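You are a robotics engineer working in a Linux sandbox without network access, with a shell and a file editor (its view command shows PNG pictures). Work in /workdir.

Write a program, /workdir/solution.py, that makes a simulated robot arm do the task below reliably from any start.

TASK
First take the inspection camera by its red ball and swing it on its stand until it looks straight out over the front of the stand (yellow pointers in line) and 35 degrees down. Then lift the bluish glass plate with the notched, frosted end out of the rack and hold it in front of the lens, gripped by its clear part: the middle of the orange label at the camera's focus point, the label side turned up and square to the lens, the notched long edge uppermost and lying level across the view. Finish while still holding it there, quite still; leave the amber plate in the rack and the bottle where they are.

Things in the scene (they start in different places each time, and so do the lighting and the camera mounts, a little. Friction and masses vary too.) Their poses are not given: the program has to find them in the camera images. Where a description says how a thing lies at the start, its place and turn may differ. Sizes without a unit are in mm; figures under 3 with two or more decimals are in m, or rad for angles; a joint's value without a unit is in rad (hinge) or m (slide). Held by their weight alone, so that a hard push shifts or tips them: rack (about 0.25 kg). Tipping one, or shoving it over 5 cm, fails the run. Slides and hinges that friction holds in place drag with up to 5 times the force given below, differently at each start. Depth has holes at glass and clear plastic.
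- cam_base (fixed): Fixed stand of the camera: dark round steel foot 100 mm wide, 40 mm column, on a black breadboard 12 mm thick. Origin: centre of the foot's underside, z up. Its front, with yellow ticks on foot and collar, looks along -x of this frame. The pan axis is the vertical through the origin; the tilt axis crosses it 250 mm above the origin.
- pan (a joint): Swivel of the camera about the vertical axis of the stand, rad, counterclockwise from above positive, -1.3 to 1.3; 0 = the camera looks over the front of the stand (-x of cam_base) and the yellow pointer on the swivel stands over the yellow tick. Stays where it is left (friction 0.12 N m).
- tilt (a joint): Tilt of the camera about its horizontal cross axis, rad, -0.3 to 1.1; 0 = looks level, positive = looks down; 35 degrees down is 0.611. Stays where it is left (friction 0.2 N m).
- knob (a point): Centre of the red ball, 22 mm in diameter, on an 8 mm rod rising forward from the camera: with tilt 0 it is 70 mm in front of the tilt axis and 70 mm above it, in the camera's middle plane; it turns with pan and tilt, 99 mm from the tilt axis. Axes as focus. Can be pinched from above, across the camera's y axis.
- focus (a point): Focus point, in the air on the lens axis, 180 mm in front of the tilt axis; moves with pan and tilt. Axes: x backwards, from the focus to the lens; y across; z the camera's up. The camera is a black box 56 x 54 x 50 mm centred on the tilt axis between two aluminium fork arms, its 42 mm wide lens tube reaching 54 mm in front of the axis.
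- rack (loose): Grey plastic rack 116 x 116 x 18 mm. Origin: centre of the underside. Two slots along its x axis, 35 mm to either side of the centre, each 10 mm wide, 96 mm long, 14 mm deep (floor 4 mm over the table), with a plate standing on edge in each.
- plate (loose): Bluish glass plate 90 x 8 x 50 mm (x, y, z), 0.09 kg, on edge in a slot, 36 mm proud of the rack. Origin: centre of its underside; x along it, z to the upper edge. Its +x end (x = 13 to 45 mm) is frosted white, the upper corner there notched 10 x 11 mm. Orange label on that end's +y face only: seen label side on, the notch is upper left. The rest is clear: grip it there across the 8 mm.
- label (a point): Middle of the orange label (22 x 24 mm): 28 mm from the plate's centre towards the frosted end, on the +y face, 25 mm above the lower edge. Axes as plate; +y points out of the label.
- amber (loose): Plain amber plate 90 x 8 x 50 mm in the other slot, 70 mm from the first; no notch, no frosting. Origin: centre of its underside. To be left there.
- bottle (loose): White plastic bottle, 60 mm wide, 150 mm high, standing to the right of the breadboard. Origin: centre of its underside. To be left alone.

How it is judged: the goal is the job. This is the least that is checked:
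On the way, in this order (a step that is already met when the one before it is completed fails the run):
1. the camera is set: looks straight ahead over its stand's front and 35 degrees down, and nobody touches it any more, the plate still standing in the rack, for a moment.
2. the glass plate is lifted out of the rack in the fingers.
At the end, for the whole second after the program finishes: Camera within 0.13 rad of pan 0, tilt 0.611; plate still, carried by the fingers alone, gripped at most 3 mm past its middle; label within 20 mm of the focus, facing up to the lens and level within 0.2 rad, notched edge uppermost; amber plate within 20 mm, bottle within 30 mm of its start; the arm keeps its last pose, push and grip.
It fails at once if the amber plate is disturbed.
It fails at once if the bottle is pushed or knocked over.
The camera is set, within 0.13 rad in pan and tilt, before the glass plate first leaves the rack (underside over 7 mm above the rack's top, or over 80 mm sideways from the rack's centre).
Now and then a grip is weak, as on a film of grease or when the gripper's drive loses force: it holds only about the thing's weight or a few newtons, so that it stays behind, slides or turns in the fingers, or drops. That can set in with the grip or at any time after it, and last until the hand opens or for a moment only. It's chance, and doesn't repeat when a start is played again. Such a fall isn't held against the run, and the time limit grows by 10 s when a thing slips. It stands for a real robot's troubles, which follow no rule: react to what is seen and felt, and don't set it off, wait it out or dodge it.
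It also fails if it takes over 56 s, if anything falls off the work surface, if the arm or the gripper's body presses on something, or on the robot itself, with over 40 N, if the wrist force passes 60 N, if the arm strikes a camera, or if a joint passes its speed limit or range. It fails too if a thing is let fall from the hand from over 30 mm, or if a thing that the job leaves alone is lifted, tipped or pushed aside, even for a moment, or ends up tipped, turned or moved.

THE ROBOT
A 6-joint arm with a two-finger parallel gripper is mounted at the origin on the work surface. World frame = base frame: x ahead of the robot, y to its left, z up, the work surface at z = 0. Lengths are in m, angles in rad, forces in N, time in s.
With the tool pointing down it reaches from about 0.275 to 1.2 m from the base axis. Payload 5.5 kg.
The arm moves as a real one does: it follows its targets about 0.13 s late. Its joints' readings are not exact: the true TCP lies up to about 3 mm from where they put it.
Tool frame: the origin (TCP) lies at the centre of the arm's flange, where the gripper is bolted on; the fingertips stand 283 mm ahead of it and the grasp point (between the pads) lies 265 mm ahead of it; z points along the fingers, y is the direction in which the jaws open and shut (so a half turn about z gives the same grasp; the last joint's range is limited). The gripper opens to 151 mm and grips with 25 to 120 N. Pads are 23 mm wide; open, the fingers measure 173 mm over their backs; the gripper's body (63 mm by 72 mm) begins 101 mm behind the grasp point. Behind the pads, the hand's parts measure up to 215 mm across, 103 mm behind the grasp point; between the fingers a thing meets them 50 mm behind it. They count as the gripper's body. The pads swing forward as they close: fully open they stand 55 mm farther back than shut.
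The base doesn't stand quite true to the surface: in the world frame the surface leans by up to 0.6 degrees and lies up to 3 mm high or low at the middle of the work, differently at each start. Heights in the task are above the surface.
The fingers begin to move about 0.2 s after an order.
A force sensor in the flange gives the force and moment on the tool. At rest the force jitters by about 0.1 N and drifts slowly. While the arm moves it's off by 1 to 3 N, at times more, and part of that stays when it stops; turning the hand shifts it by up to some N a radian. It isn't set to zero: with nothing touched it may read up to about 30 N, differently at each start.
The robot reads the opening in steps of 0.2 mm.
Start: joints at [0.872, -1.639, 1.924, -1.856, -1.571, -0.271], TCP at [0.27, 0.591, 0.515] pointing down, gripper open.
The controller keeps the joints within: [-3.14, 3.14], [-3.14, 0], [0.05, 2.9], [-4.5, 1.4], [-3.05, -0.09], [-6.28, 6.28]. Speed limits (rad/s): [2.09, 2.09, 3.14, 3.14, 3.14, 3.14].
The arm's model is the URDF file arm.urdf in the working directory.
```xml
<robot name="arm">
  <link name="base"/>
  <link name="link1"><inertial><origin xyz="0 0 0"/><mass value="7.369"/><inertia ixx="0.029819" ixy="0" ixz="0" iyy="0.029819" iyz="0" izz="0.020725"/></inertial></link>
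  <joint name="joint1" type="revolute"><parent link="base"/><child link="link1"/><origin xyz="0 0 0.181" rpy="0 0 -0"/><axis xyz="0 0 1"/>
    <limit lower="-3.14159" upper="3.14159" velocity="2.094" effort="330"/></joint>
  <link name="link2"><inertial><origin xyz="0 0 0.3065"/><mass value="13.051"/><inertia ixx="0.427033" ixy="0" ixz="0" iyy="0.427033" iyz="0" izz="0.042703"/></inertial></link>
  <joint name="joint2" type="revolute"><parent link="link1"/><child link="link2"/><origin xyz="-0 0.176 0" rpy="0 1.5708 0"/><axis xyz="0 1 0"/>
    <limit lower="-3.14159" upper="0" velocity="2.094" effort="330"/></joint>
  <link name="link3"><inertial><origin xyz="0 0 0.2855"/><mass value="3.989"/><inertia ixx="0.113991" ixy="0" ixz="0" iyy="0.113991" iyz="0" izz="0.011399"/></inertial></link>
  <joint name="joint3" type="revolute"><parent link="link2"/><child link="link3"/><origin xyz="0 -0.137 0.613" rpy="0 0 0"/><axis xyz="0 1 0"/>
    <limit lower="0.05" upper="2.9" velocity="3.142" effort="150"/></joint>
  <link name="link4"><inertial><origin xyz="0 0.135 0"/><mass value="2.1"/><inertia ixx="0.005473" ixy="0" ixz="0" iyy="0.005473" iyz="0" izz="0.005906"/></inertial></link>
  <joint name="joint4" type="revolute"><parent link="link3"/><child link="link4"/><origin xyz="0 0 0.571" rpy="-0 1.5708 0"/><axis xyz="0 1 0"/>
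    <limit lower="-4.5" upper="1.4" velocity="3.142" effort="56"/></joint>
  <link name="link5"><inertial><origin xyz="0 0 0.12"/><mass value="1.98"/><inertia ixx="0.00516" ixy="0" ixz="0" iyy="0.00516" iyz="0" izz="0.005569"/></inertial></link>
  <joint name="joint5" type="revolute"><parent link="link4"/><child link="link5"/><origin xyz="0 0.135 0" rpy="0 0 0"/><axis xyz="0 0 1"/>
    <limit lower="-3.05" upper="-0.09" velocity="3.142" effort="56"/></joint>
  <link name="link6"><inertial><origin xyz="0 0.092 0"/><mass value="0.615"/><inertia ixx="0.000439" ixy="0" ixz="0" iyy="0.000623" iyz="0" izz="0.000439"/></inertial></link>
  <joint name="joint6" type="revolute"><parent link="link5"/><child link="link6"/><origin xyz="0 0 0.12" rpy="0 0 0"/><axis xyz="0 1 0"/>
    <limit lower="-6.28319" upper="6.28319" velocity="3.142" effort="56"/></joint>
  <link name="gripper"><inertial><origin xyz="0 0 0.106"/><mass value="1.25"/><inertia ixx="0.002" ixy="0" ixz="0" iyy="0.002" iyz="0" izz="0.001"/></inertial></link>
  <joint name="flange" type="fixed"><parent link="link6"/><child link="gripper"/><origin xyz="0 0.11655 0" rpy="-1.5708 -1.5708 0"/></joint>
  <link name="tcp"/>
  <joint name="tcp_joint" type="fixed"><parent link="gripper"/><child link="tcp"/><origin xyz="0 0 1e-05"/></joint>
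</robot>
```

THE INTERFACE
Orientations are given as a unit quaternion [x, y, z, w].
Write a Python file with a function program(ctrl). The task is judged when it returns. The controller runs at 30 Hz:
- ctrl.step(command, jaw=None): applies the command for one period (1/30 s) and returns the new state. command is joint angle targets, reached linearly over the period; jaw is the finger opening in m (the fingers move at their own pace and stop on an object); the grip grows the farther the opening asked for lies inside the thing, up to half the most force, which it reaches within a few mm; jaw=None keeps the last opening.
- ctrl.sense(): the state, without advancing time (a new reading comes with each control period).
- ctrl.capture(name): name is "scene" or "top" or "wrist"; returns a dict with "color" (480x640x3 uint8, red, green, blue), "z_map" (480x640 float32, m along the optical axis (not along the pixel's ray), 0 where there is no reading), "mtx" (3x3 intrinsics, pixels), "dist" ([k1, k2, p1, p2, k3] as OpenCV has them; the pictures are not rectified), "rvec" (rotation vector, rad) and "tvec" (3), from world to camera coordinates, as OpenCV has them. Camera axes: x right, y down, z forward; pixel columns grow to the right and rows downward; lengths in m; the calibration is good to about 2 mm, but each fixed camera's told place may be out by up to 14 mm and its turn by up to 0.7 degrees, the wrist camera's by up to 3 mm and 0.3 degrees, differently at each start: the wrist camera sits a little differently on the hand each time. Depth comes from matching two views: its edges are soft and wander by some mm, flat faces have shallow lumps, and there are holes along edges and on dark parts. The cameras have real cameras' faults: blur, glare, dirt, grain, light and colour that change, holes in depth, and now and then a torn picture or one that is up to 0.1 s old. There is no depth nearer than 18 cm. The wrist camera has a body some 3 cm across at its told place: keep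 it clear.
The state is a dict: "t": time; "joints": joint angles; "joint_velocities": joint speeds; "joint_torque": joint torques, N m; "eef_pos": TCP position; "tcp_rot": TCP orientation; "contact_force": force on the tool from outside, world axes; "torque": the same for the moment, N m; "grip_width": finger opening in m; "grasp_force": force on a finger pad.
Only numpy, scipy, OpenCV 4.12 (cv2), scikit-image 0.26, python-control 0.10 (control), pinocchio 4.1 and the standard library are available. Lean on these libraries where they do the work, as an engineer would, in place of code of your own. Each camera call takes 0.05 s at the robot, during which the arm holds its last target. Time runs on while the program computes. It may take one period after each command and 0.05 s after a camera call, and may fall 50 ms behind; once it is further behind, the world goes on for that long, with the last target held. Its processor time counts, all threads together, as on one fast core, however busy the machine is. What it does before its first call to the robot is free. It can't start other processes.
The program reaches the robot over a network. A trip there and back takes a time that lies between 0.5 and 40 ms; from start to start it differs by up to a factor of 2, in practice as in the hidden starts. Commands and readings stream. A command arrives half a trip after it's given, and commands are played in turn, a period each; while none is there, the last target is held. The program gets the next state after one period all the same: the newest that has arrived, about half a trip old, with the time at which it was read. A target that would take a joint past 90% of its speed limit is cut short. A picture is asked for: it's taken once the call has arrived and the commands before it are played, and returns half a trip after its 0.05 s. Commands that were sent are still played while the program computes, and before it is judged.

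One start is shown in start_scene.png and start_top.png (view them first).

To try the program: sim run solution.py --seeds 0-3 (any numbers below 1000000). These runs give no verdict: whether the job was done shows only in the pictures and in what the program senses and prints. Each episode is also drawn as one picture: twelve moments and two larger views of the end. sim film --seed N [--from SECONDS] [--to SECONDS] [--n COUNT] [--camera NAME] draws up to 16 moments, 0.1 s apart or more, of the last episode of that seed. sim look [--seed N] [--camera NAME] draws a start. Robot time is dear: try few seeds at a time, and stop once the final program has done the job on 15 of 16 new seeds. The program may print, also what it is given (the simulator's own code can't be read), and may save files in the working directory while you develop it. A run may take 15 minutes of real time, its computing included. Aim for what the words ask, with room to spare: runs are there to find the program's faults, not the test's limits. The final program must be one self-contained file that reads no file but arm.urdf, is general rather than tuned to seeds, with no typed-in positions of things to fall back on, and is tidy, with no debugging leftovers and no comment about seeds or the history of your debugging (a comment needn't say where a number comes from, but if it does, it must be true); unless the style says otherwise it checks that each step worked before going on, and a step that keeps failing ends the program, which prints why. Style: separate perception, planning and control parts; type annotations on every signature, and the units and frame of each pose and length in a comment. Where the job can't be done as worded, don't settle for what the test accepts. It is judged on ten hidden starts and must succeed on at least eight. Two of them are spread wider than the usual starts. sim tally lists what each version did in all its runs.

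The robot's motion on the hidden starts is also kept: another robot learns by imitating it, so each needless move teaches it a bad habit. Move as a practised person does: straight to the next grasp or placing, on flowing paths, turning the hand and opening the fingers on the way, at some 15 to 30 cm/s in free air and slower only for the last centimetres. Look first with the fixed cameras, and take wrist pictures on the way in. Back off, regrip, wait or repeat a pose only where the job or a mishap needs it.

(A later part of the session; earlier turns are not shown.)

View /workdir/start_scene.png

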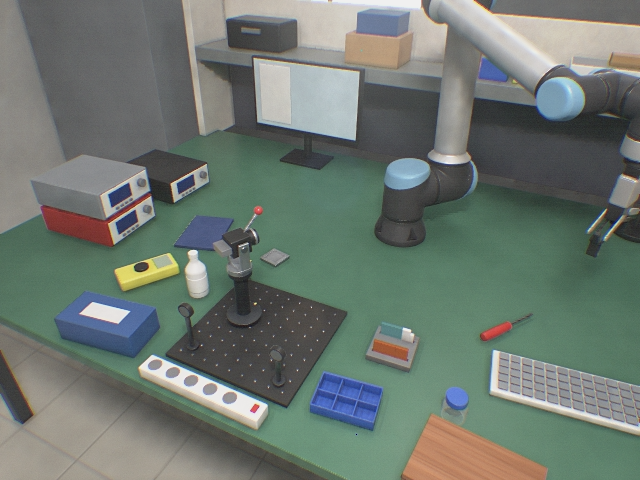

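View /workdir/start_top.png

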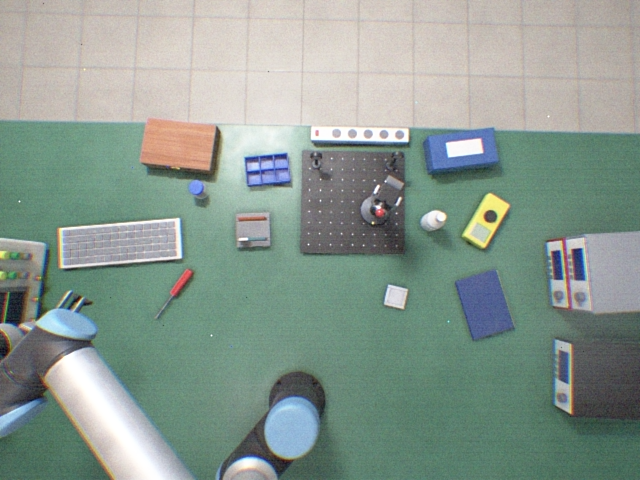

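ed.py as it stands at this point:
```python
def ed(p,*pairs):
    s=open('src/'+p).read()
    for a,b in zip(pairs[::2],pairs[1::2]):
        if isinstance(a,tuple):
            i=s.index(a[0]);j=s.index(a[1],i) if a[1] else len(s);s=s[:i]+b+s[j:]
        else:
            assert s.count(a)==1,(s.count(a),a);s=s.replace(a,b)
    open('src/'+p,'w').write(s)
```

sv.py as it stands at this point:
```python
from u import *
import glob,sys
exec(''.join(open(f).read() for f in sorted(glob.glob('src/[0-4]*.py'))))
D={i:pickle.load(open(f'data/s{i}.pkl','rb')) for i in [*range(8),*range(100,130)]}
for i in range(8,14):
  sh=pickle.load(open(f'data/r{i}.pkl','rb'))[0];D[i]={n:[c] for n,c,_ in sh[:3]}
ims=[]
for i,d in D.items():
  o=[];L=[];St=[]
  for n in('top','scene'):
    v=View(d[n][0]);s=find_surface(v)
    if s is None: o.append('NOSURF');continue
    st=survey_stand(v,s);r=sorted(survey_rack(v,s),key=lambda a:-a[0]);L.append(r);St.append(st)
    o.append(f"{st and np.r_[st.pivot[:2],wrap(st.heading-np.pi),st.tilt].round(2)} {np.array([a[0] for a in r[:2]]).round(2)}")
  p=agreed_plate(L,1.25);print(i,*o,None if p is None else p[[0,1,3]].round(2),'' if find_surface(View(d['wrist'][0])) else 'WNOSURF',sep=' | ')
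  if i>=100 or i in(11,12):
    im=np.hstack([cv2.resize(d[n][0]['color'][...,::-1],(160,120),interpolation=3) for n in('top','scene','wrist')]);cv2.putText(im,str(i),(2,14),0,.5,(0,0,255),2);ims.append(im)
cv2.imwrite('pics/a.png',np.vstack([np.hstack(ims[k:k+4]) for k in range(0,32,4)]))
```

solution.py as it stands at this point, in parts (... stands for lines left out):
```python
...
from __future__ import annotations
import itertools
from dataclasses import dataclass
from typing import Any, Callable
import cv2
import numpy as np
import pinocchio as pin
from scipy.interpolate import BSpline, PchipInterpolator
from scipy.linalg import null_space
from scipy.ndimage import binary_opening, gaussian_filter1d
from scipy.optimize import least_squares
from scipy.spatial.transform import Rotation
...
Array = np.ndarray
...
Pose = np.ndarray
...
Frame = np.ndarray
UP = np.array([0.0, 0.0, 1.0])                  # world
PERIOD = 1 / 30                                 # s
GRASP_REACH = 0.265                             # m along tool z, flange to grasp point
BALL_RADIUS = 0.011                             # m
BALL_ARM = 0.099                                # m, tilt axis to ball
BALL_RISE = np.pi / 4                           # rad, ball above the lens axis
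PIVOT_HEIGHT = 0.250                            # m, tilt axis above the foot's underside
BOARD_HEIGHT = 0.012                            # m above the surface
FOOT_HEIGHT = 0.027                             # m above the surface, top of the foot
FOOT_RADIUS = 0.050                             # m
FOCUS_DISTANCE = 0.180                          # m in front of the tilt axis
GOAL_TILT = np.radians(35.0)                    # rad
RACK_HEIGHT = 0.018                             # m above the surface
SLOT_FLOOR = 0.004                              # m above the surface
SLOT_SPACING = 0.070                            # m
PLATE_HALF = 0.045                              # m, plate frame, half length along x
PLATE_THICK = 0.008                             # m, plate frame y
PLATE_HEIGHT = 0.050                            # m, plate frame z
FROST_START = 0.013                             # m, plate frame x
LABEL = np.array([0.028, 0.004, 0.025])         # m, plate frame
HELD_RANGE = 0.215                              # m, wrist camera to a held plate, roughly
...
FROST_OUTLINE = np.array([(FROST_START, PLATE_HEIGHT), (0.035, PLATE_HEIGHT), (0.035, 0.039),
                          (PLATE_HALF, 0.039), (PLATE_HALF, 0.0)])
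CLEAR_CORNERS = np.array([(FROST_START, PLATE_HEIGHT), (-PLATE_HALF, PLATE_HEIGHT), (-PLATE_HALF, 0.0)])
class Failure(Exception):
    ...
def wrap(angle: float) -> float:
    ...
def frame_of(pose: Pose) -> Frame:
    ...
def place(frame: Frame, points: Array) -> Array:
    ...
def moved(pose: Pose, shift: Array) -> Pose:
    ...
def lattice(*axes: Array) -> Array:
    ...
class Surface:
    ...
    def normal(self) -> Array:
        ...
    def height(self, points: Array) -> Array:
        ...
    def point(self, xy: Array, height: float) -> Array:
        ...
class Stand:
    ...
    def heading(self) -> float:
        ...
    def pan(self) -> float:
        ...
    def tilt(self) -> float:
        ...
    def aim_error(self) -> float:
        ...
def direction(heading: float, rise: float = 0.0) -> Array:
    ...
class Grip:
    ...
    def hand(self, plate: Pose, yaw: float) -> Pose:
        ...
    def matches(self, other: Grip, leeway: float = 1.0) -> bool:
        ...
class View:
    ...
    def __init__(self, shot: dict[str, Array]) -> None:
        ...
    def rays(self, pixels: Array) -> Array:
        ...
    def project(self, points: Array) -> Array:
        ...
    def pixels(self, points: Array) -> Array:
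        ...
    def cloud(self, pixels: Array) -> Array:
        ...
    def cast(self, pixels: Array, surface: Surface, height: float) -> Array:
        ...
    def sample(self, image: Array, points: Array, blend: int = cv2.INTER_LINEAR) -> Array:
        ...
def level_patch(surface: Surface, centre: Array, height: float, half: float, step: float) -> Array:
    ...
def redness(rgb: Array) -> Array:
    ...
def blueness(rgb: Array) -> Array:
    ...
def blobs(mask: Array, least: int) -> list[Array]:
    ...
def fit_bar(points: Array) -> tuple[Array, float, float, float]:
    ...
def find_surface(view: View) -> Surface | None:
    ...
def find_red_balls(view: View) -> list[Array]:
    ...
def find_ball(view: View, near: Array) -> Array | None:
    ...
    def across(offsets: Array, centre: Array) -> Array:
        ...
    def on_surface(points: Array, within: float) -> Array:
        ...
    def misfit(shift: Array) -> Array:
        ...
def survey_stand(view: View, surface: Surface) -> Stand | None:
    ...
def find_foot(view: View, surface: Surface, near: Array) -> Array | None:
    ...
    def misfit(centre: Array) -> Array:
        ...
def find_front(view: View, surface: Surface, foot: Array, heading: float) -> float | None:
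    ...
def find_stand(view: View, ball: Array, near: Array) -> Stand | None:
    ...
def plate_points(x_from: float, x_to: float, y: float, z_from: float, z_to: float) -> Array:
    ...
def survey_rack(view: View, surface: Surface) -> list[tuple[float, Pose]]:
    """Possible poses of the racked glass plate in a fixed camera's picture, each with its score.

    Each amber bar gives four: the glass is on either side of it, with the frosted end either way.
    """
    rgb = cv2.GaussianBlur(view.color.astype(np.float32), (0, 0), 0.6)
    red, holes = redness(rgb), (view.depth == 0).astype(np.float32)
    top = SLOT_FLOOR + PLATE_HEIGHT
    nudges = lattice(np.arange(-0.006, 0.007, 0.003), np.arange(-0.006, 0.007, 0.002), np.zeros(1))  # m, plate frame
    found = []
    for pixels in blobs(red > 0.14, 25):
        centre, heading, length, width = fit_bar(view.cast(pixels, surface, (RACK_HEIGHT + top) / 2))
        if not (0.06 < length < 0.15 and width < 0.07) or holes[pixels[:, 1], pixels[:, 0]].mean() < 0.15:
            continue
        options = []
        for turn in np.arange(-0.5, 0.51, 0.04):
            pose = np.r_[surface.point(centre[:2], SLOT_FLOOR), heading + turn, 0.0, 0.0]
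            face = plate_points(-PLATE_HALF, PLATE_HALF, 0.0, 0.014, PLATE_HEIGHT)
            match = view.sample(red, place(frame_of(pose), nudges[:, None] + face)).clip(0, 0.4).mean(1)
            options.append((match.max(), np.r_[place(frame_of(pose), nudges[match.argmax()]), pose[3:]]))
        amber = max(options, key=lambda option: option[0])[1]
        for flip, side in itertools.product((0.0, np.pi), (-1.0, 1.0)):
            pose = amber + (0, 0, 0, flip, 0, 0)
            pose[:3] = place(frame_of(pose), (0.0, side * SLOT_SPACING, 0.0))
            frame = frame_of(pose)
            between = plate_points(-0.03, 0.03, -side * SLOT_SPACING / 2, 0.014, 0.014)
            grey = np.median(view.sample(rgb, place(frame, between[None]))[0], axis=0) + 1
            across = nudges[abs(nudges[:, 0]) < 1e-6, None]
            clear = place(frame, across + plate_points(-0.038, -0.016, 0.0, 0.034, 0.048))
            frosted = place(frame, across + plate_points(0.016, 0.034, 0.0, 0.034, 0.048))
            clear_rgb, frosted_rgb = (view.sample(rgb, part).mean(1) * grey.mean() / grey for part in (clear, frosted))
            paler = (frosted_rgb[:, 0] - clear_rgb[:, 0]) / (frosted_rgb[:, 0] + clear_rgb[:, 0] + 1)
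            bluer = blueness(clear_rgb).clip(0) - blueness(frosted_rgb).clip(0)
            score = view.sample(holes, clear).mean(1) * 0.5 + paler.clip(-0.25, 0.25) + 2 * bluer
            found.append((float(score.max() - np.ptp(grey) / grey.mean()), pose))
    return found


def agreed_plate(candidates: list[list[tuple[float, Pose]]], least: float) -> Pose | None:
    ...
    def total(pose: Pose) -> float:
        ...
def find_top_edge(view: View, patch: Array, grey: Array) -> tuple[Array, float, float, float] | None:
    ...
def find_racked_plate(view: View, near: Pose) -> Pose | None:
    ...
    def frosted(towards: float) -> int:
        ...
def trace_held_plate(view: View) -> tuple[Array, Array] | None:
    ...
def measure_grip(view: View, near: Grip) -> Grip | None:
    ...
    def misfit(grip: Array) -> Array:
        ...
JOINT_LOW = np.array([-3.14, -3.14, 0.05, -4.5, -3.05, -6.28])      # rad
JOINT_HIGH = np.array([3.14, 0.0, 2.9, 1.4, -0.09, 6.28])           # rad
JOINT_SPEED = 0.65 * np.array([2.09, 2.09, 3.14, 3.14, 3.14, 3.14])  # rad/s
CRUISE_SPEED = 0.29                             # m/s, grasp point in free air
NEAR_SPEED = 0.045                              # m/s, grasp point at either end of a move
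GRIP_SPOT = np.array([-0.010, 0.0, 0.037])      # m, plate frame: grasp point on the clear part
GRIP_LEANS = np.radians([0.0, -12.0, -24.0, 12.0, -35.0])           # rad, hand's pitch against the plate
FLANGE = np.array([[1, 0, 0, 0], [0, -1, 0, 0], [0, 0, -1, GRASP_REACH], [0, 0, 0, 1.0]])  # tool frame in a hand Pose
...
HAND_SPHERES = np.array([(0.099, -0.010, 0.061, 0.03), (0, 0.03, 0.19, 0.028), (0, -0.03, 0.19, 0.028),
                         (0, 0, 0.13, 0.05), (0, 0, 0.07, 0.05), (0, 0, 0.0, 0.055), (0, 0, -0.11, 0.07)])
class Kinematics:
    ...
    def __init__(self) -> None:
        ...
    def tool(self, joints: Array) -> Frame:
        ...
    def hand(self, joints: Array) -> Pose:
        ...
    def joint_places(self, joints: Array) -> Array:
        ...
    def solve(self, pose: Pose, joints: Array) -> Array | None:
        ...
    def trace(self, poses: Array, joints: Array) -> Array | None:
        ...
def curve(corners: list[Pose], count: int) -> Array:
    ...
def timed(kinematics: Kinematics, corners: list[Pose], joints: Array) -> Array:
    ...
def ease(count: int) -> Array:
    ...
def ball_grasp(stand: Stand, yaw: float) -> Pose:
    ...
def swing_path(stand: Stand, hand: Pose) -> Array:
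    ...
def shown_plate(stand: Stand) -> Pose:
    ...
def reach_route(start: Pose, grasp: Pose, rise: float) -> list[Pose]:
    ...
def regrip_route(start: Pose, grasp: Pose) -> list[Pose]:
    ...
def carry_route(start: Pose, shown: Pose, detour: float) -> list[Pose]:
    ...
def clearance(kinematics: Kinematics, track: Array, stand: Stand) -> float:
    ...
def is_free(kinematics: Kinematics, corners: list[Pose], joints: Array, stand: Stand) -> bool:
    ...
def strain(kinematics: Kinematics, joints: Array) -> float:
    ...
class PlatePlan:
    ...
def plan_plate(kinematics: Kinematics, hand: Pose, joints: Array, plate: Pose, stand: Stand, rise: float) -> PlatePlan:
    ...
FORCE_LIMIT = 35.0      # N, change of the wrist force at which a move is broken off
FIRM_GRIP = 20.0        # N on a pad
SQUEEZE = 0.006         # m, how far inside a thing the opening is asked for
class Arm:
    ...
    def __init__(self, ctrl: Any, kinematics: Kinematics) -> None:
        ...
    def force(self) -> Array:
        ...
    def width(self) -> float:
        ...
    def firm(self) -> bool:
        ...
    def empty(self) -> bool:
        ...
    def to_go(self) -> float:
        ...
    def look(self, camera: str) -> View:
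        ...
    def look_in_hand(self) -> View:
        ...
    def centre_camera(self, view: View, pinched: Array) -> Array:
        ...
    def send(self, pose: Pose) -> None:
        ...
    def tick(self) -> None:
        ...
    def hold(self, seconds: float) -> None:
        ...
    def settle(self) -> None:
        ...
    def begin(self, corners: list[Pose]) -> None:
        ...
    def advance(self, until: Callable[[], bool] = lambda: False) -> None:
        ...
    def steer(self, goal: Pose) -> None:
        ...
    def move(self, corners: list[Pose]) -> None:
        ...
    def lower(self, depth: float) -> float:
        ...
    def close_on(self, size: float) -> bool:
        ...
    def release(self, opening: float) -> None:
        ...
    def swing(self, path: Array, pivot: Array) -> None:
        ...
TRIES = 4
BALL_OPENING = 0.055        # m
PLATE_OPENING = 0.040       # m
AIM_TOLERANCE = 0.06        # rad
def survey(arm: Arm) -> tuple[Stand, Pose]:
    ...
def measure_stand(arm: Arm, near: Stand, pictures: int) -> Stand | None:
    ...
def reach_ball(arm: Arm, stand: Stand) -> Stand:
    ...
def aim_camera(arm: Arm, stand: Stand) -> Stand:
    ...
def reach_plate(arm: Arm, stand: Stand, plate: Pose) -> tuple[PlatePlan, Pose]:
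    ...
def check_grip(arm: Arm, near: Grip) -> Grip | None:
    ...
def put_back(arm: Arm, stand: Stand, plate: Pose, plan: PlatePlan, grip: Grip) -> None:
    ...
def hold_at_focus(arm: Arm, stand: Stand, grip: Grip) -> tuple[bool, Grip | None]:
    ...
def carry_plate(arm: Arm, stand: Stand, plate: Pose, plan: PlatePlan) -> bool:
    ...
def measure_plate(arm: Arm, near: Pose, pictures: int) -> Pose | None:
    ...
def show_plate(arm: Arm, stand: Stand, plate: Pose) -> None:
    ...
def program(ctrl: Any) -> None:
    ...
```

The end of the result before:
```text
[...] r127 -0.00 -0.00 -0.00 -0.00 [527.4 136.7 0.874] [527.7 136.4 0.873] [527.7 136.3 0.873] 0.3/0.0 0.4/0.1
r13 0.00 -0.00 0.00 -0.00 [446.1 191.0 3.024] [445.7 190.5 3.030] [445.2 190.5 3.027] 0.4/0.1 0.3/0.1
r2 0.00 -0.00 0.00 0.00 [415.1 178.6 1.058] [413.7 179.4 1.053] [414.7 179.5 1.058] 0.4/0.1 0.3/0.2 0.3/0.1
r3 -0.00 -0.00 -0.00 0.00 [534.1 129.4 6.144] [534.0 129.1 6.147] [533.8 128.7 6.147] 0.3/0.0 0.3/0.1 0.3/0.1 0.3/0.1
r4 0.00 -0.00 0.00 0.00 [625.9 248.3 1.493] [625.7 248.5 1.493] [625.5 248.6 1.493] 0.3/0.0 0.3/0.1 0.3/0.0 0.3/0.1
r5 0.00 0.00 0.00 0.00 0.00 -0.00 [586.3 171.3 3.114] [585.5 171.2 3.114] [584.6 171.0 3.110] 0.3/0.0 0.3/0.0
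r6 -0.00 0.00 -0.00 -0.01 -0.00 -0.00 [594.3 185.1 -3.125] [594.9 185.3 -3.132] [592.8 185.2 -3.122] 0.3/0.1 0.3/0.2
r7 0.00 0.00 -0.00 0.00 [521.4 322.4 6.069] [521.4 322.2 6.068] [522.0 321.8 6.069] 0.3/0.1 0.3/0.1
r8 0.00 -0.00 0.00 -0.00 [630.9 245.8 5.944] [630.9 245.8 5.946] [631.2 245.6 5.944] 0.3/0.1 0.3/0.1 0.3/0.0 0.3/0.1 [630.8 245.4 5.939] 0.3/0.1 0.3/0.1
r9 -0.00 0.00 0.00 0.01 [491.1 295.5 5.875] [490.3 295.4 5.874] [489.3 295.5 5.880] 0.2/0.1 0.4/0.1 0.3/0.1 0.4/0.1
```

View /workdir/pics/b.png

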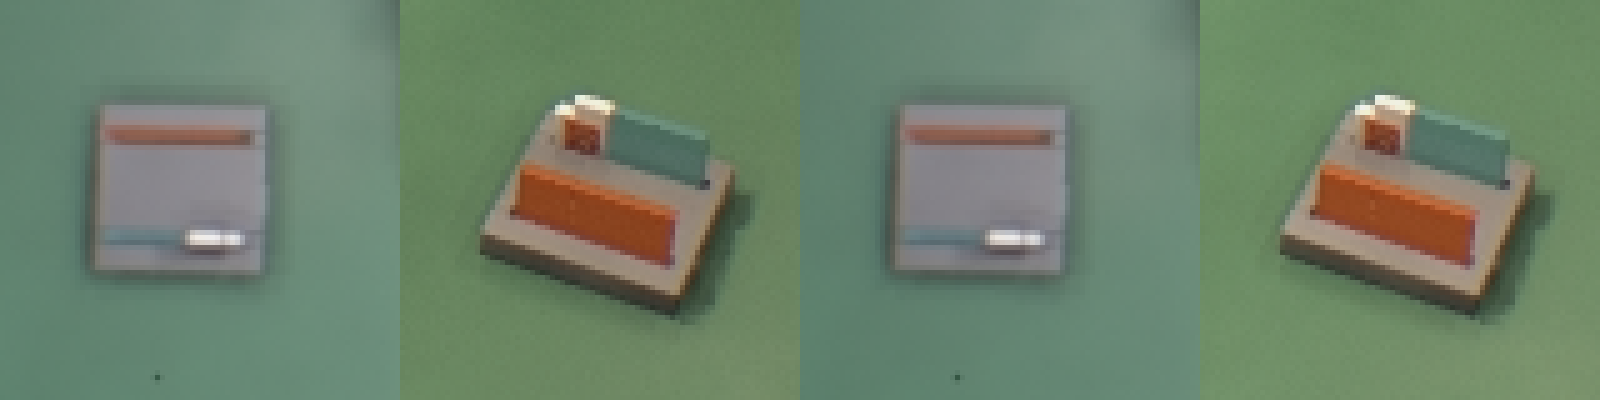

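```bash
cd /workdir; python3 - <<'E'
from ed import ed
ed('1perc.py','in blobs(red > 0.14, 25):','in blobs(red > 0.14, 25) + blobs(red > 0.35, 25):      # warm light reddens the rack too')
E
sed -i 's/agreed_plate(L,1.25)/agreed_plate(L,.75)/' sv.py; python3 sv.py | cut -d'|' -f1,4 | tr '\n' ' '; cat src/[0-4]*.py > solution.py; awk 'length>120{print FILENAME": "FNR}' solution.py; python3 -m pyflakes solution.py; sed -n '/^# Control/,$p' solution.py
```

```text
0 | [0.57 0.13 2.66]  1 | [0.46 0.23 1.18]  2 | [0.43 0.18 1.07]  3 | [0.54 0.12 6.17]  4 | [0.62 0.25 1.47]  5 | [0.59 0.17 3.16]  6 | [ 0.59  0.18 -3.08]  7 | [0.52 0.32 6.06]  100 | [0.48 0.26 2.99]  101 | [0.41 0.13 1.08]  102 | [0.47 0.18 4.66]  103 | [0.63 0.31 5.93]  104 | [0.55 0.16 2.01]  105 | [0.56 0.14 4.94]  106 | [0.45 0.18 3.  ]  107 | [0.41 0.14 0.29]  108 | [0.49 0.12 2.66]  109 | [0.59 0.12 3.16]  110 | [0.44 0.08 2.32]  111 | [0.6  0.23 4.4 ]  112 | [0.53 0.23 1.43]  113 | [0.62 0.27 6.25]  114 | [0.62 0.12 6.01]  115 | [0.48 0.09 5.85]  116 | [0.58 0.28 5.95]  117 | [0.6  0.17 2.85]  118 | [0.53 0.32 4.06]  119 | [0.48 0.15 5.64]  120 | [0.58 0.23 0.91]  121 | [ 0.41  0.25 -2.97]  122 | [0.46 0.24 2.64]  123 | [0.46 0.1  2.43]  124 | [0.67 0.17 5.94]  125 | [0.5  0.13 2.19]  126 | [0.54 0.27 4.65]  127 | [0.53 0.15 0.88]  128 | [0.58 0.26 5.73]  129 | [ 0.51  0.23 -2.53]  8 | [0.63 0.24 5.97]  9 | [0.51 0.3  5.84]  10 | [0.52 0.18 2.9 ]  11 | [0.42 0.17 0.8 ]  12 | [0.66 0.23 2.23]  13 | [0.46 0.2  3.03]  solution.py: 366
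solution.py:17:1: 'scipy.ndimage.binary_opening' imported but unused
# Control
# ============================================================================================

FORCE_LIMIT = 35.0      # N, change of the wrist force at which a move is broken off
FIRM_GRIP = 20.0        # N on a pad
SQUEEZE = 0.006         # m, how far inside a thing the opening is asked for


class Arm:
    """Streams hand poses to the robot and keeps its latest state."""

    def __init__(self, ctrl: Any, kinematics: Kinematics) -> None:
        self.ctrl, self.kinematics = ctrl, kinematics
        self.state = ctrl.sense()
        self.joints = np.array(self.state["joints"], float)     # rad, last target
        self.pose = kinematics.hand(self.joints)                # last target
        self.jaw: float | None = None                           # m, opening asked for
        self.gripped_width = 0.0                                # m, opening when the last grip was made
        self.queue = np.empty((0, 6))                           # hand poses still to be sent
        self.rest_force = self.force                            # N, world: reading at the start of the move
        view, hand = View(ctrl.capture("wrist")), frame_of(self.pose)
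        self.camera_rot = view.rot @ hand[:3, :3]               # hand frame to wrist camera
        self.camera_eye = place(np.linalg.inv(hand), view.eye)  # m, hand frame, as told
        self.camera_shift = np.zeros(3)                         # m, hand frame, true place less told place

    @property
    def force(self) -> Array:
        """Wrist force (N, world), not zeroed."""
        return np.array(self.state["contact_force"], float)

    @property
    def width(self) -> float:
        """Finger opening (m)."""
        return float(self.state["grip_width"])

    @property
    def firm(self) -> bool:
        """Whether the fingers press hard on something."""
        return self.state["grasp_force"] > FIRM_GRIP

    @property
    def empty(self) -> bool:
        """Whether the fingers have met nothing on their way to the opening asked for."""
        return self.width < self.jaw + 0.0005 and self.state["grasp_force"] < 1.0

    @property
    def to_go(self) -> float:
        """Length (m) of what is left of the queued move."""
        return float(np.linalg.norm(np.diff(self.queue, axis=0, prepend=self.pose[None])[:, :3], axis=1).sum())

    def look(self, camera: str) -> View:
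        view = View(self.ctrl.capture(camera))
        if camera == "wrist":
            view.eye = view.eye + frame_of(self.pose)[:3, :3] @ self.camera_shift
        return view

    def look_in_hand(self) -> View:
        """A wrist picture whose camera is placed in the hand's frame."""
        view = self.look("wrist")
        view.rot, view.eye = self.camera_rot, self.camera_eye + self.camera_shift
        return view

    def centre_camera(self, view: View, pinched: Array) -> Array:
        """Correct the wrist camera's sideways place from a thing seen midway between the pads (m, world).

        `view` is corrected too; the change (m, world) is returned.
        """
        in_hand = self.camera_eye + self.camera_rot.T @ view.rot @ (pinched - view.eye)
        shift = np.array([0.0, np.clip(-in_hand[1], -0.005, 0.005), 0.0])
        change = frame_of(self.pose)[:3, :3] @ (shift - self.camera_shift)
        view.eye, self.camera_shift = view.eye + change, shift
        return change

    def send(self, pose: Pose) -> None:
        joints = self.kinematics.solve(pose, self.joints)
        if joints is None:
            raise Failure("a pose lies outside the arm's reach")
        self.pose, self.joints = pose, joints
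        self.state = self.ctrl.step(joints, self.jaw)

    def tick(self) -> None:
        """Send the next queued pose, or the last one again."""
        self.send(self.queue[0] if len(self.queue) else self.pose)
        self.queue = self.queue[1:]

    def hold(self, seconds: float) -> None:
        for _ in range(round(seconds / PERIOD)):
            self.send(self.pose)

    def settle(self) -> None:
        """Hold the last target until the joints have come to rest."""
        for _ in range(15):
            self.send(self.pose)
            if np.abs(self.state["joint_velocities"]).max() < 0.01:
                return

    def begin(self, corners: list[Pose]) -> None:
        """Queue a move along the corners; `advance` plays it."""
        self.queue = timed(self.kinematics, corners, self.joints)
        self.rest_force = self.force

    def advance(self, until: Callable[[], bool] = lambda: False) -> None:
        """Play the queued move to its end, or until the condition holds."""
        while len(self.queue) and not until():
            self.tick()
            if np.linalg.norm(self.force - self.rest_force) > FORCE_LIMIT:
                raise Failure("the hand ran into something")
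            self.rest_force += 0.05 * (self.force - self.rest_force)    # the reading wanders as the hand turns

    def steer(self, goal: Pose) -> None:
        """Bend the rest of the queued move so that it ends at `goal`."""
        queue = self.queue if len(self.queue) else self.pose[None]
        change = goal - queue[-1]
        count = int(max(7, np.linalg.norm(change[:3]) / 0.08 / PERIOD, np.linalg.norm(change[3:]) / 0.6 / PERIOD))
        queue = np.pad(queue, ((0, max(0, count - len(queue))), (0, 0)), mode="edge")
        self.queue = queue + np.r_[ease(count), np.ones(len(queue) - count)][:, None] * change

    def move(self, corners: list[Pose]) -> None:
        self.begin(corners)
        self.advance()

    def lower(self, depth: float) -> float:
        """Go slowly down by `depth` (m) or until something bears the hand; returns the part (m) not travelled."""
        self.settle()
        unloaded = self.force[2]
        while depth > 0 and self.force[2] - unloaded < 4.0:
            self.send(moved(self.pose, -0.0007 * UP))
            depth -= 0.0007
        return depth

    def close_on(self, size: float) -> bool:
        """Close softly on a thing `size` (m) across while the queued move ends; True if the grip is firm."""
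        while self.jaw > size - SQUEEZE or len(self.queue):
            self.jaw = max(size - SQUEEZE, self.jaw - (0.005 if self.jaw > size + 0.008 else 0.0015))
            self.tick()
        self.hold(0.27)
        for _ in range(8):
            if self.firm:
                self.gripped_width = self.width
                return True
            self.tick()
        return False

    def release(self, opening: float) -> None:
        """Open the fingers to `opening` (m), and return as soon as they are off the thing."""
        free = min(self.width + 0.012, opening - 0.002)
        self.jaw = opening
        for _ in range(45):
            self.send(self.pose)
            if self.width >= free:
                return
        raise Failure("the fingers do not open")

    def swing(self, path: Array, pivot: Array) -> None:
        """Follow the poses with the ball in the fingers, yielding to force along the rod from `pivot` (m, world).

        Stops early if the grip fails or the force grows too large.
        """
        give = 0.0      # m along the rod
        for pose in path:
            rod = (pose[:3] - pivot) / np.linalg.norm(pose[:3] - pivot)
            force = self.force - self.rest_force
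            pull = force @ rod
            give += 0.0002 * (pull - np.clip(pull, -3.0, 3.0)) * PERIOD
            if np.linalg.norm(force) > FORCE_LIMIT or not self.firm:
                return
            self.send(moved(pose, give * rod))


# ============================================================================================
# The job
# ============================================================================================

TRIES = 4
BALL_OPENING = 0.055        # m
PLATE_OPENING = 0.040       # m
AIM_TOLERANCE = 0.06        # rad


def survey(arm: Arm) -> tuple[Stand, Pose]:
    """Rough stand and racked plate from the fixed cameras."""
    for least_score in (0.75, 0.75, 0.6, 0.6):
        views = [arm.look(camera) for camera in ("top", "scene")]
        seen = [(view, surface) for view in views if (surface := find_surface(view))]
        stand = next(filter(None, (survey_stand(*pair) for pair in seen)), None)
        plate = agreed_plate([survey_rack(*pair) for pair in seen], least_score)
        if stand and plate is not None:
            return stand, plate
    raise Failure("the fixed cameras do not show the stand and the glass plate")


def measure_stand(arm: Arm, near: Stand, pictures: int) -> Stand | None:
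    """The stand seen from the grasp; only the ball is measured anew if the foot is not made out."""
    for _ in range(pictures):
        view = arm.look("wrist")
        ball = find_ball(view, near.ball)
        if ball is None or abs(np.linalg.norm(ball - near.pivot) - BALL_ARM) > 0.008:
            continue
        if arm.firm:
            ball = ball + arm.centre_camera(view, ball)
        stand = find_stand(view, ball, near.pivot)
        if stand is None or abs(wrap(stand.front - near.front)) > 0.12:
            return Stand(near.pivot, ball, near.front)
        return Stand(stand.pivot, ball, near.front + wrap(stand.front - near.front) / 2)
    return None


def reach_ball(arm: Arm, stand: Stand) -> Stand:
    """Bring the open fingers round the ball, measuring the stand on the way in."""
    arm.jaw = BALL_OPENING
    arm.begin(reach_route(arm.pose, ball_grasp(stand, arm.pose[3]), 0.0))
    fronts: list[float] = []
    for distance in (0.10, 0.055, 0.045, 0.04, 0.035, 0.035, 0.035, 0.035):     # m short of the grasp
        arm.advance(lambda: arm.to_go < distance)
        view = arm.look("wrist")
        if (ball := find_ball(view, stand.ball)) is None:
            continue
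        stand = Stand(stand.pivot + ball - stand.ball, ball, stand.front)
        seen = find_stand(view, ball, stand.pivot)
        stand = seen or stand
        arm.steer(ball_grasp(stand, arm.pose[3]))
        if seen and any(abs(wrap(seen.front - front)) < 0.1 for front in fronts):
            arm.advance()
            return stand
        fronts += [seen.front] if seen else []
    raise Failure("the wrist camera does not show the ball, the stand's foot and its yellow tick")


def aim_camera(arm: Arm, stand: Stand) -> Stand:
    """Swing the camera to its goal and let go of it; returns the stand as it is left."""
    stand = reach_ball(arm, stand)
    for _ in range(TRIES + 1):
        arm.rest_force = arm.force
        if arm.close_on(2 * BALL_RADIUS):
            stand = measure_stand(arm, stand, 2) or stand
            arm.swing(swing_path(stand, arm.pose), stand.pivot)
        arm.release(PLATE_OPENING)
        seen = measure_stand(arm, Stand(stand.pivot, arm.pose[:3], stand.front), 3)
        if seen is None:        # a ball left behind is hidden between the fingers
            arm.jaw = BALL_OPENING + 0.02
            arm.move([arm.pose, moved(arm.pose, (stand.ball[2] + 0.08 - arm.pose[2]) * UP)])
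            between = stand.pivot + BALL_ARM * direction(arm.pose[3], BALL_RISE - (stand.tilt + GOAL_TILT) / 2)
            seen = measure_stand(arm, Stand(stand.pivot, between, stand.front), 4) or measure_stand(arm, stand, 4)
        if seen is None:
            raise Failure("the wrist camera does not show the ball after the swing")
        stand = seen
        if stand.aim_error < AIM_TOLERANCE:
            return stand
        print(f"camera at pan {stand.pan:.2f}, tilt {stand.tilt:.2f} rad: taking the ball again")
        arm.move(regrip_route(arm.pose, ball_grasp(stand, arm.pose[3])))
    raise Failure("the camera does not follow the hand to its goal")


def reach_plate(arm: Arm, stand: Stand, plate: Pose) -> tuple[PlatePlan, Pose]:
    """Climb off the ball and bring the open fingers round the plate, measuring it on the way in."""
    arm.jaw = PLATE_OPENING
    rise = max(0.01, stand.ball[2] + 0.09 - arm.pose[2])        # m
    for _ in range(TRIES):
        plan = plan_plate(arm.kinematics, arm.pose, arm.joints, plate, stand, rise)
        arm.begin(reach_route(arm.pose, plan.grip.hand(plate, plan.pick_yaw), rise))
        found = turned = False
        for distance in (0.12, 0.06, 0.05, 0.045, 0.04, 0.04, 0.04):    # m short of the grasp
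            arm.advance(lambda: arm.to_go < distance)
            if (seen := find_racked_plate(arm.look("wrist"), plate)) is None:
                continue
            plate, found, turned = seen, True, abs(wrap(seen[3] - plan.pick_yaw)) > 0.5
            if not turned:
                arm.steer(plan.grip.hand(plate, plan.pick_yaw))
            if turned or distance < 0.1:
                break
        if not found:
            break
        if not turned:
            arm.advance()
            return plan, plate
        rise = 0.01
    raise Failure("the wrist camera does not show the glass plate in the rack")


def check_grip(arm: Arm, near: Grip) -> Grip | None:
    """The plate's place in the fingers, None if it is not there. A change from `near` must show in two pictures."""
    known = [near]
    for picture in range(8):
        if arm.empty:
            return None
        if grip := measure_grip(arm.look_in_hand(), known[-1]):
            if any(grip.matches(other) for other in known):
                return grip
            known.append(grip)
        if picture >= 2 and len(known) == 1 and arm.firm and abs(arm.width - arm.gripped_width) < 0.0005:
            print("the plate cannot be made out in the fingers; the grip feels unchanged")
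            return near
        arm.hold(PERIOD)
    raise Failure("the wrist camera does not show how the plate sits in the fingers")


def put_back(arm: Arm, stand: Stand, plate: Pose, plan: PlatePlan, grip: Grip) -> None:
    """Stand a badly held plate where it was taken from."""
    above = moved(plate, 0.018 * UP)
    if np.linalg.norm(grip.hand(plate, plan.pick_yaw)[:2] - arm.pose[:2]) > 0.05:
        route = carry_route(grip.hand(above, plan.pick_yaw), arm.pose, plan.detour)[::-1]
        if not is_free(arm.kinematics, route, arm.joints, stand):
            raise Failure("the plate has slipped so far that it can be neither shown nor put back")
        arm.begin(route)
        arm.advance(lambda: arm.empty or arm.to_go < 0.04)
    for _ in range(TRIES):
        arm.settle()
        if (grip := check_grip(arm, grip)) is None:
            return
        seated = grip.hand(plate, plan.pick_yaw)
        if grip.matches(Grip(place(np.linalg.inv(frame_of(plate)), arm.pose[:3]), arm.pose[5])):
            arm.lower(arm.pose[2] - seated[2])
            return
        height = np.clip(arm.pose[2] - seated[2], 0.0, 0.018)
        arm.move(regrip_route(arm.pose, moved(seated, height * UP)))
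        if arm.lower(height) < 0.006:
            return
        arm.move([arm.pose, moved(arm.pose, 0.008 * UP)])
    raise Failure("the plate does not go back into its slot")


def hold_at_focus(arm: Arm, stand: Stand, grip: Grip) -> tuple[bool, Grip | None]:
    """Make up for one slip at the focus. Returns whether the plate now rests there, and the grip as last seen."""
    for corrected in (False, True):
        arm.settle()
        seen = check_grip(arm, grip)
        if seen and not arm.firm:      # a weak grip will do only if the plate is seen to stay put in it
            arm.hold(0.5)
            before, seen = seen, check_grip(arm, seen)
            if seen and not seen.matches(before, 0.3):
                return False, seen
        if seen is None or seen.spot[0] > 0.0 or seen.spot[2] > PLATE_HEIGHT + 0.012:
            return False, seen
        if seen.matches(grip):
            return True, seen
        route = [arm.pose, seen.hand(shown_plate(stand), arm.pose[3])]
        if corrected or not is_free(arm.kinematics, route, arm.joints, stand):
            return False, seen
        print("the plate has moved in the fingers: bringing the label back to the focus")
        arm.move(route)
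        grip = seen
    return False, grip


def carry_plate(arm: Arm, stand: Stand, plate: Pose, plan: PlatePlan) -> bool:
    """Lift the gripped plate to the focus. False if it was lost on the way or had to be put back."""
    start = arm.pose
    arm.begin(carry_route(start, plan.grip.hand(shown_plate(stand), plan.show_yaw), plan.detour))
    arm.advance(lambda: not arm.firm or arm.pose[2] > start[2] + 0.02)
    grip = check_grip(arm, plan.grip)
    if grip and arm.firm and grip.matches(plan.grip):
        arm.advance(lambda: arm.empty or not arm.firm and np.linalg.norm(arm.pose[:2] - start[:2]) < 0.02)
        if not len(arm.queue):
            shown, grip = hold_at_focus(arm, stand, plan.grip)
            if shown:
                return True
    if grip and not arm.empty:
        put_back(arm, stand, plate, plan, grip)
    return False


def measure_plate(arm: Arm, near: Pose, pictures: int) -> Pose | None:
    """The plate in the rack as the wrist camera shows it from where the hand is."""
    for _ in range(pictures):
        plate = find_racked_plate(arm.look("wrist"), near)
        if plate is not None and np.linalg.norm(plate[:3] - near[:3]) < 0.012 and abs(wrap(plate[3] - near[3])) < 0.15:
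            return plate
    return None


def show_plate(arm: Arm, stand: Stand, plate: Pose) -> None:
    """Fetch the glass plate and hold it before the lens, gripping it anew after a slip."""
    plan, plate = reach_plate(arm, stand, plate)
    seen = measure_plate(arm, plate, 1)
    slot = plate = plate if seen is None else seen
    arm.steer(plan.grip.hand(plate, plan.pick_yaw))
    for _ in range(TRIES):
        if arm.close_on(PLATE_THICK) and carry_plate(arm, stand, slot, plan):
            return
        arm.release(PLATE_OPENING)
        plate = measure_plate(arm, slot, TRIES)
        if plate is None:
            raise Failure("the plate has slipped from the fingers and does not stand in the rack")
        print("the grip on the plate did not hold: taking it again")
        arm.move(regrip_route(arm.pose, plan.grip.hand(plate, plan.pick_yaw)))
    raise Failure("the plate keeps slipping from the fingers")


def program(ctrl: Any) -> None:
    arm = Arm(ctrl, Kinematics())
    try:
        stand, plate = survey(arm)
        stand = aim_camera(arm, stand)
        show_plate(arm, stand, plate)
        print("done: the label is held at the focus")
    except Failure as failure:
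        print(f"stopped: {failure}")
```

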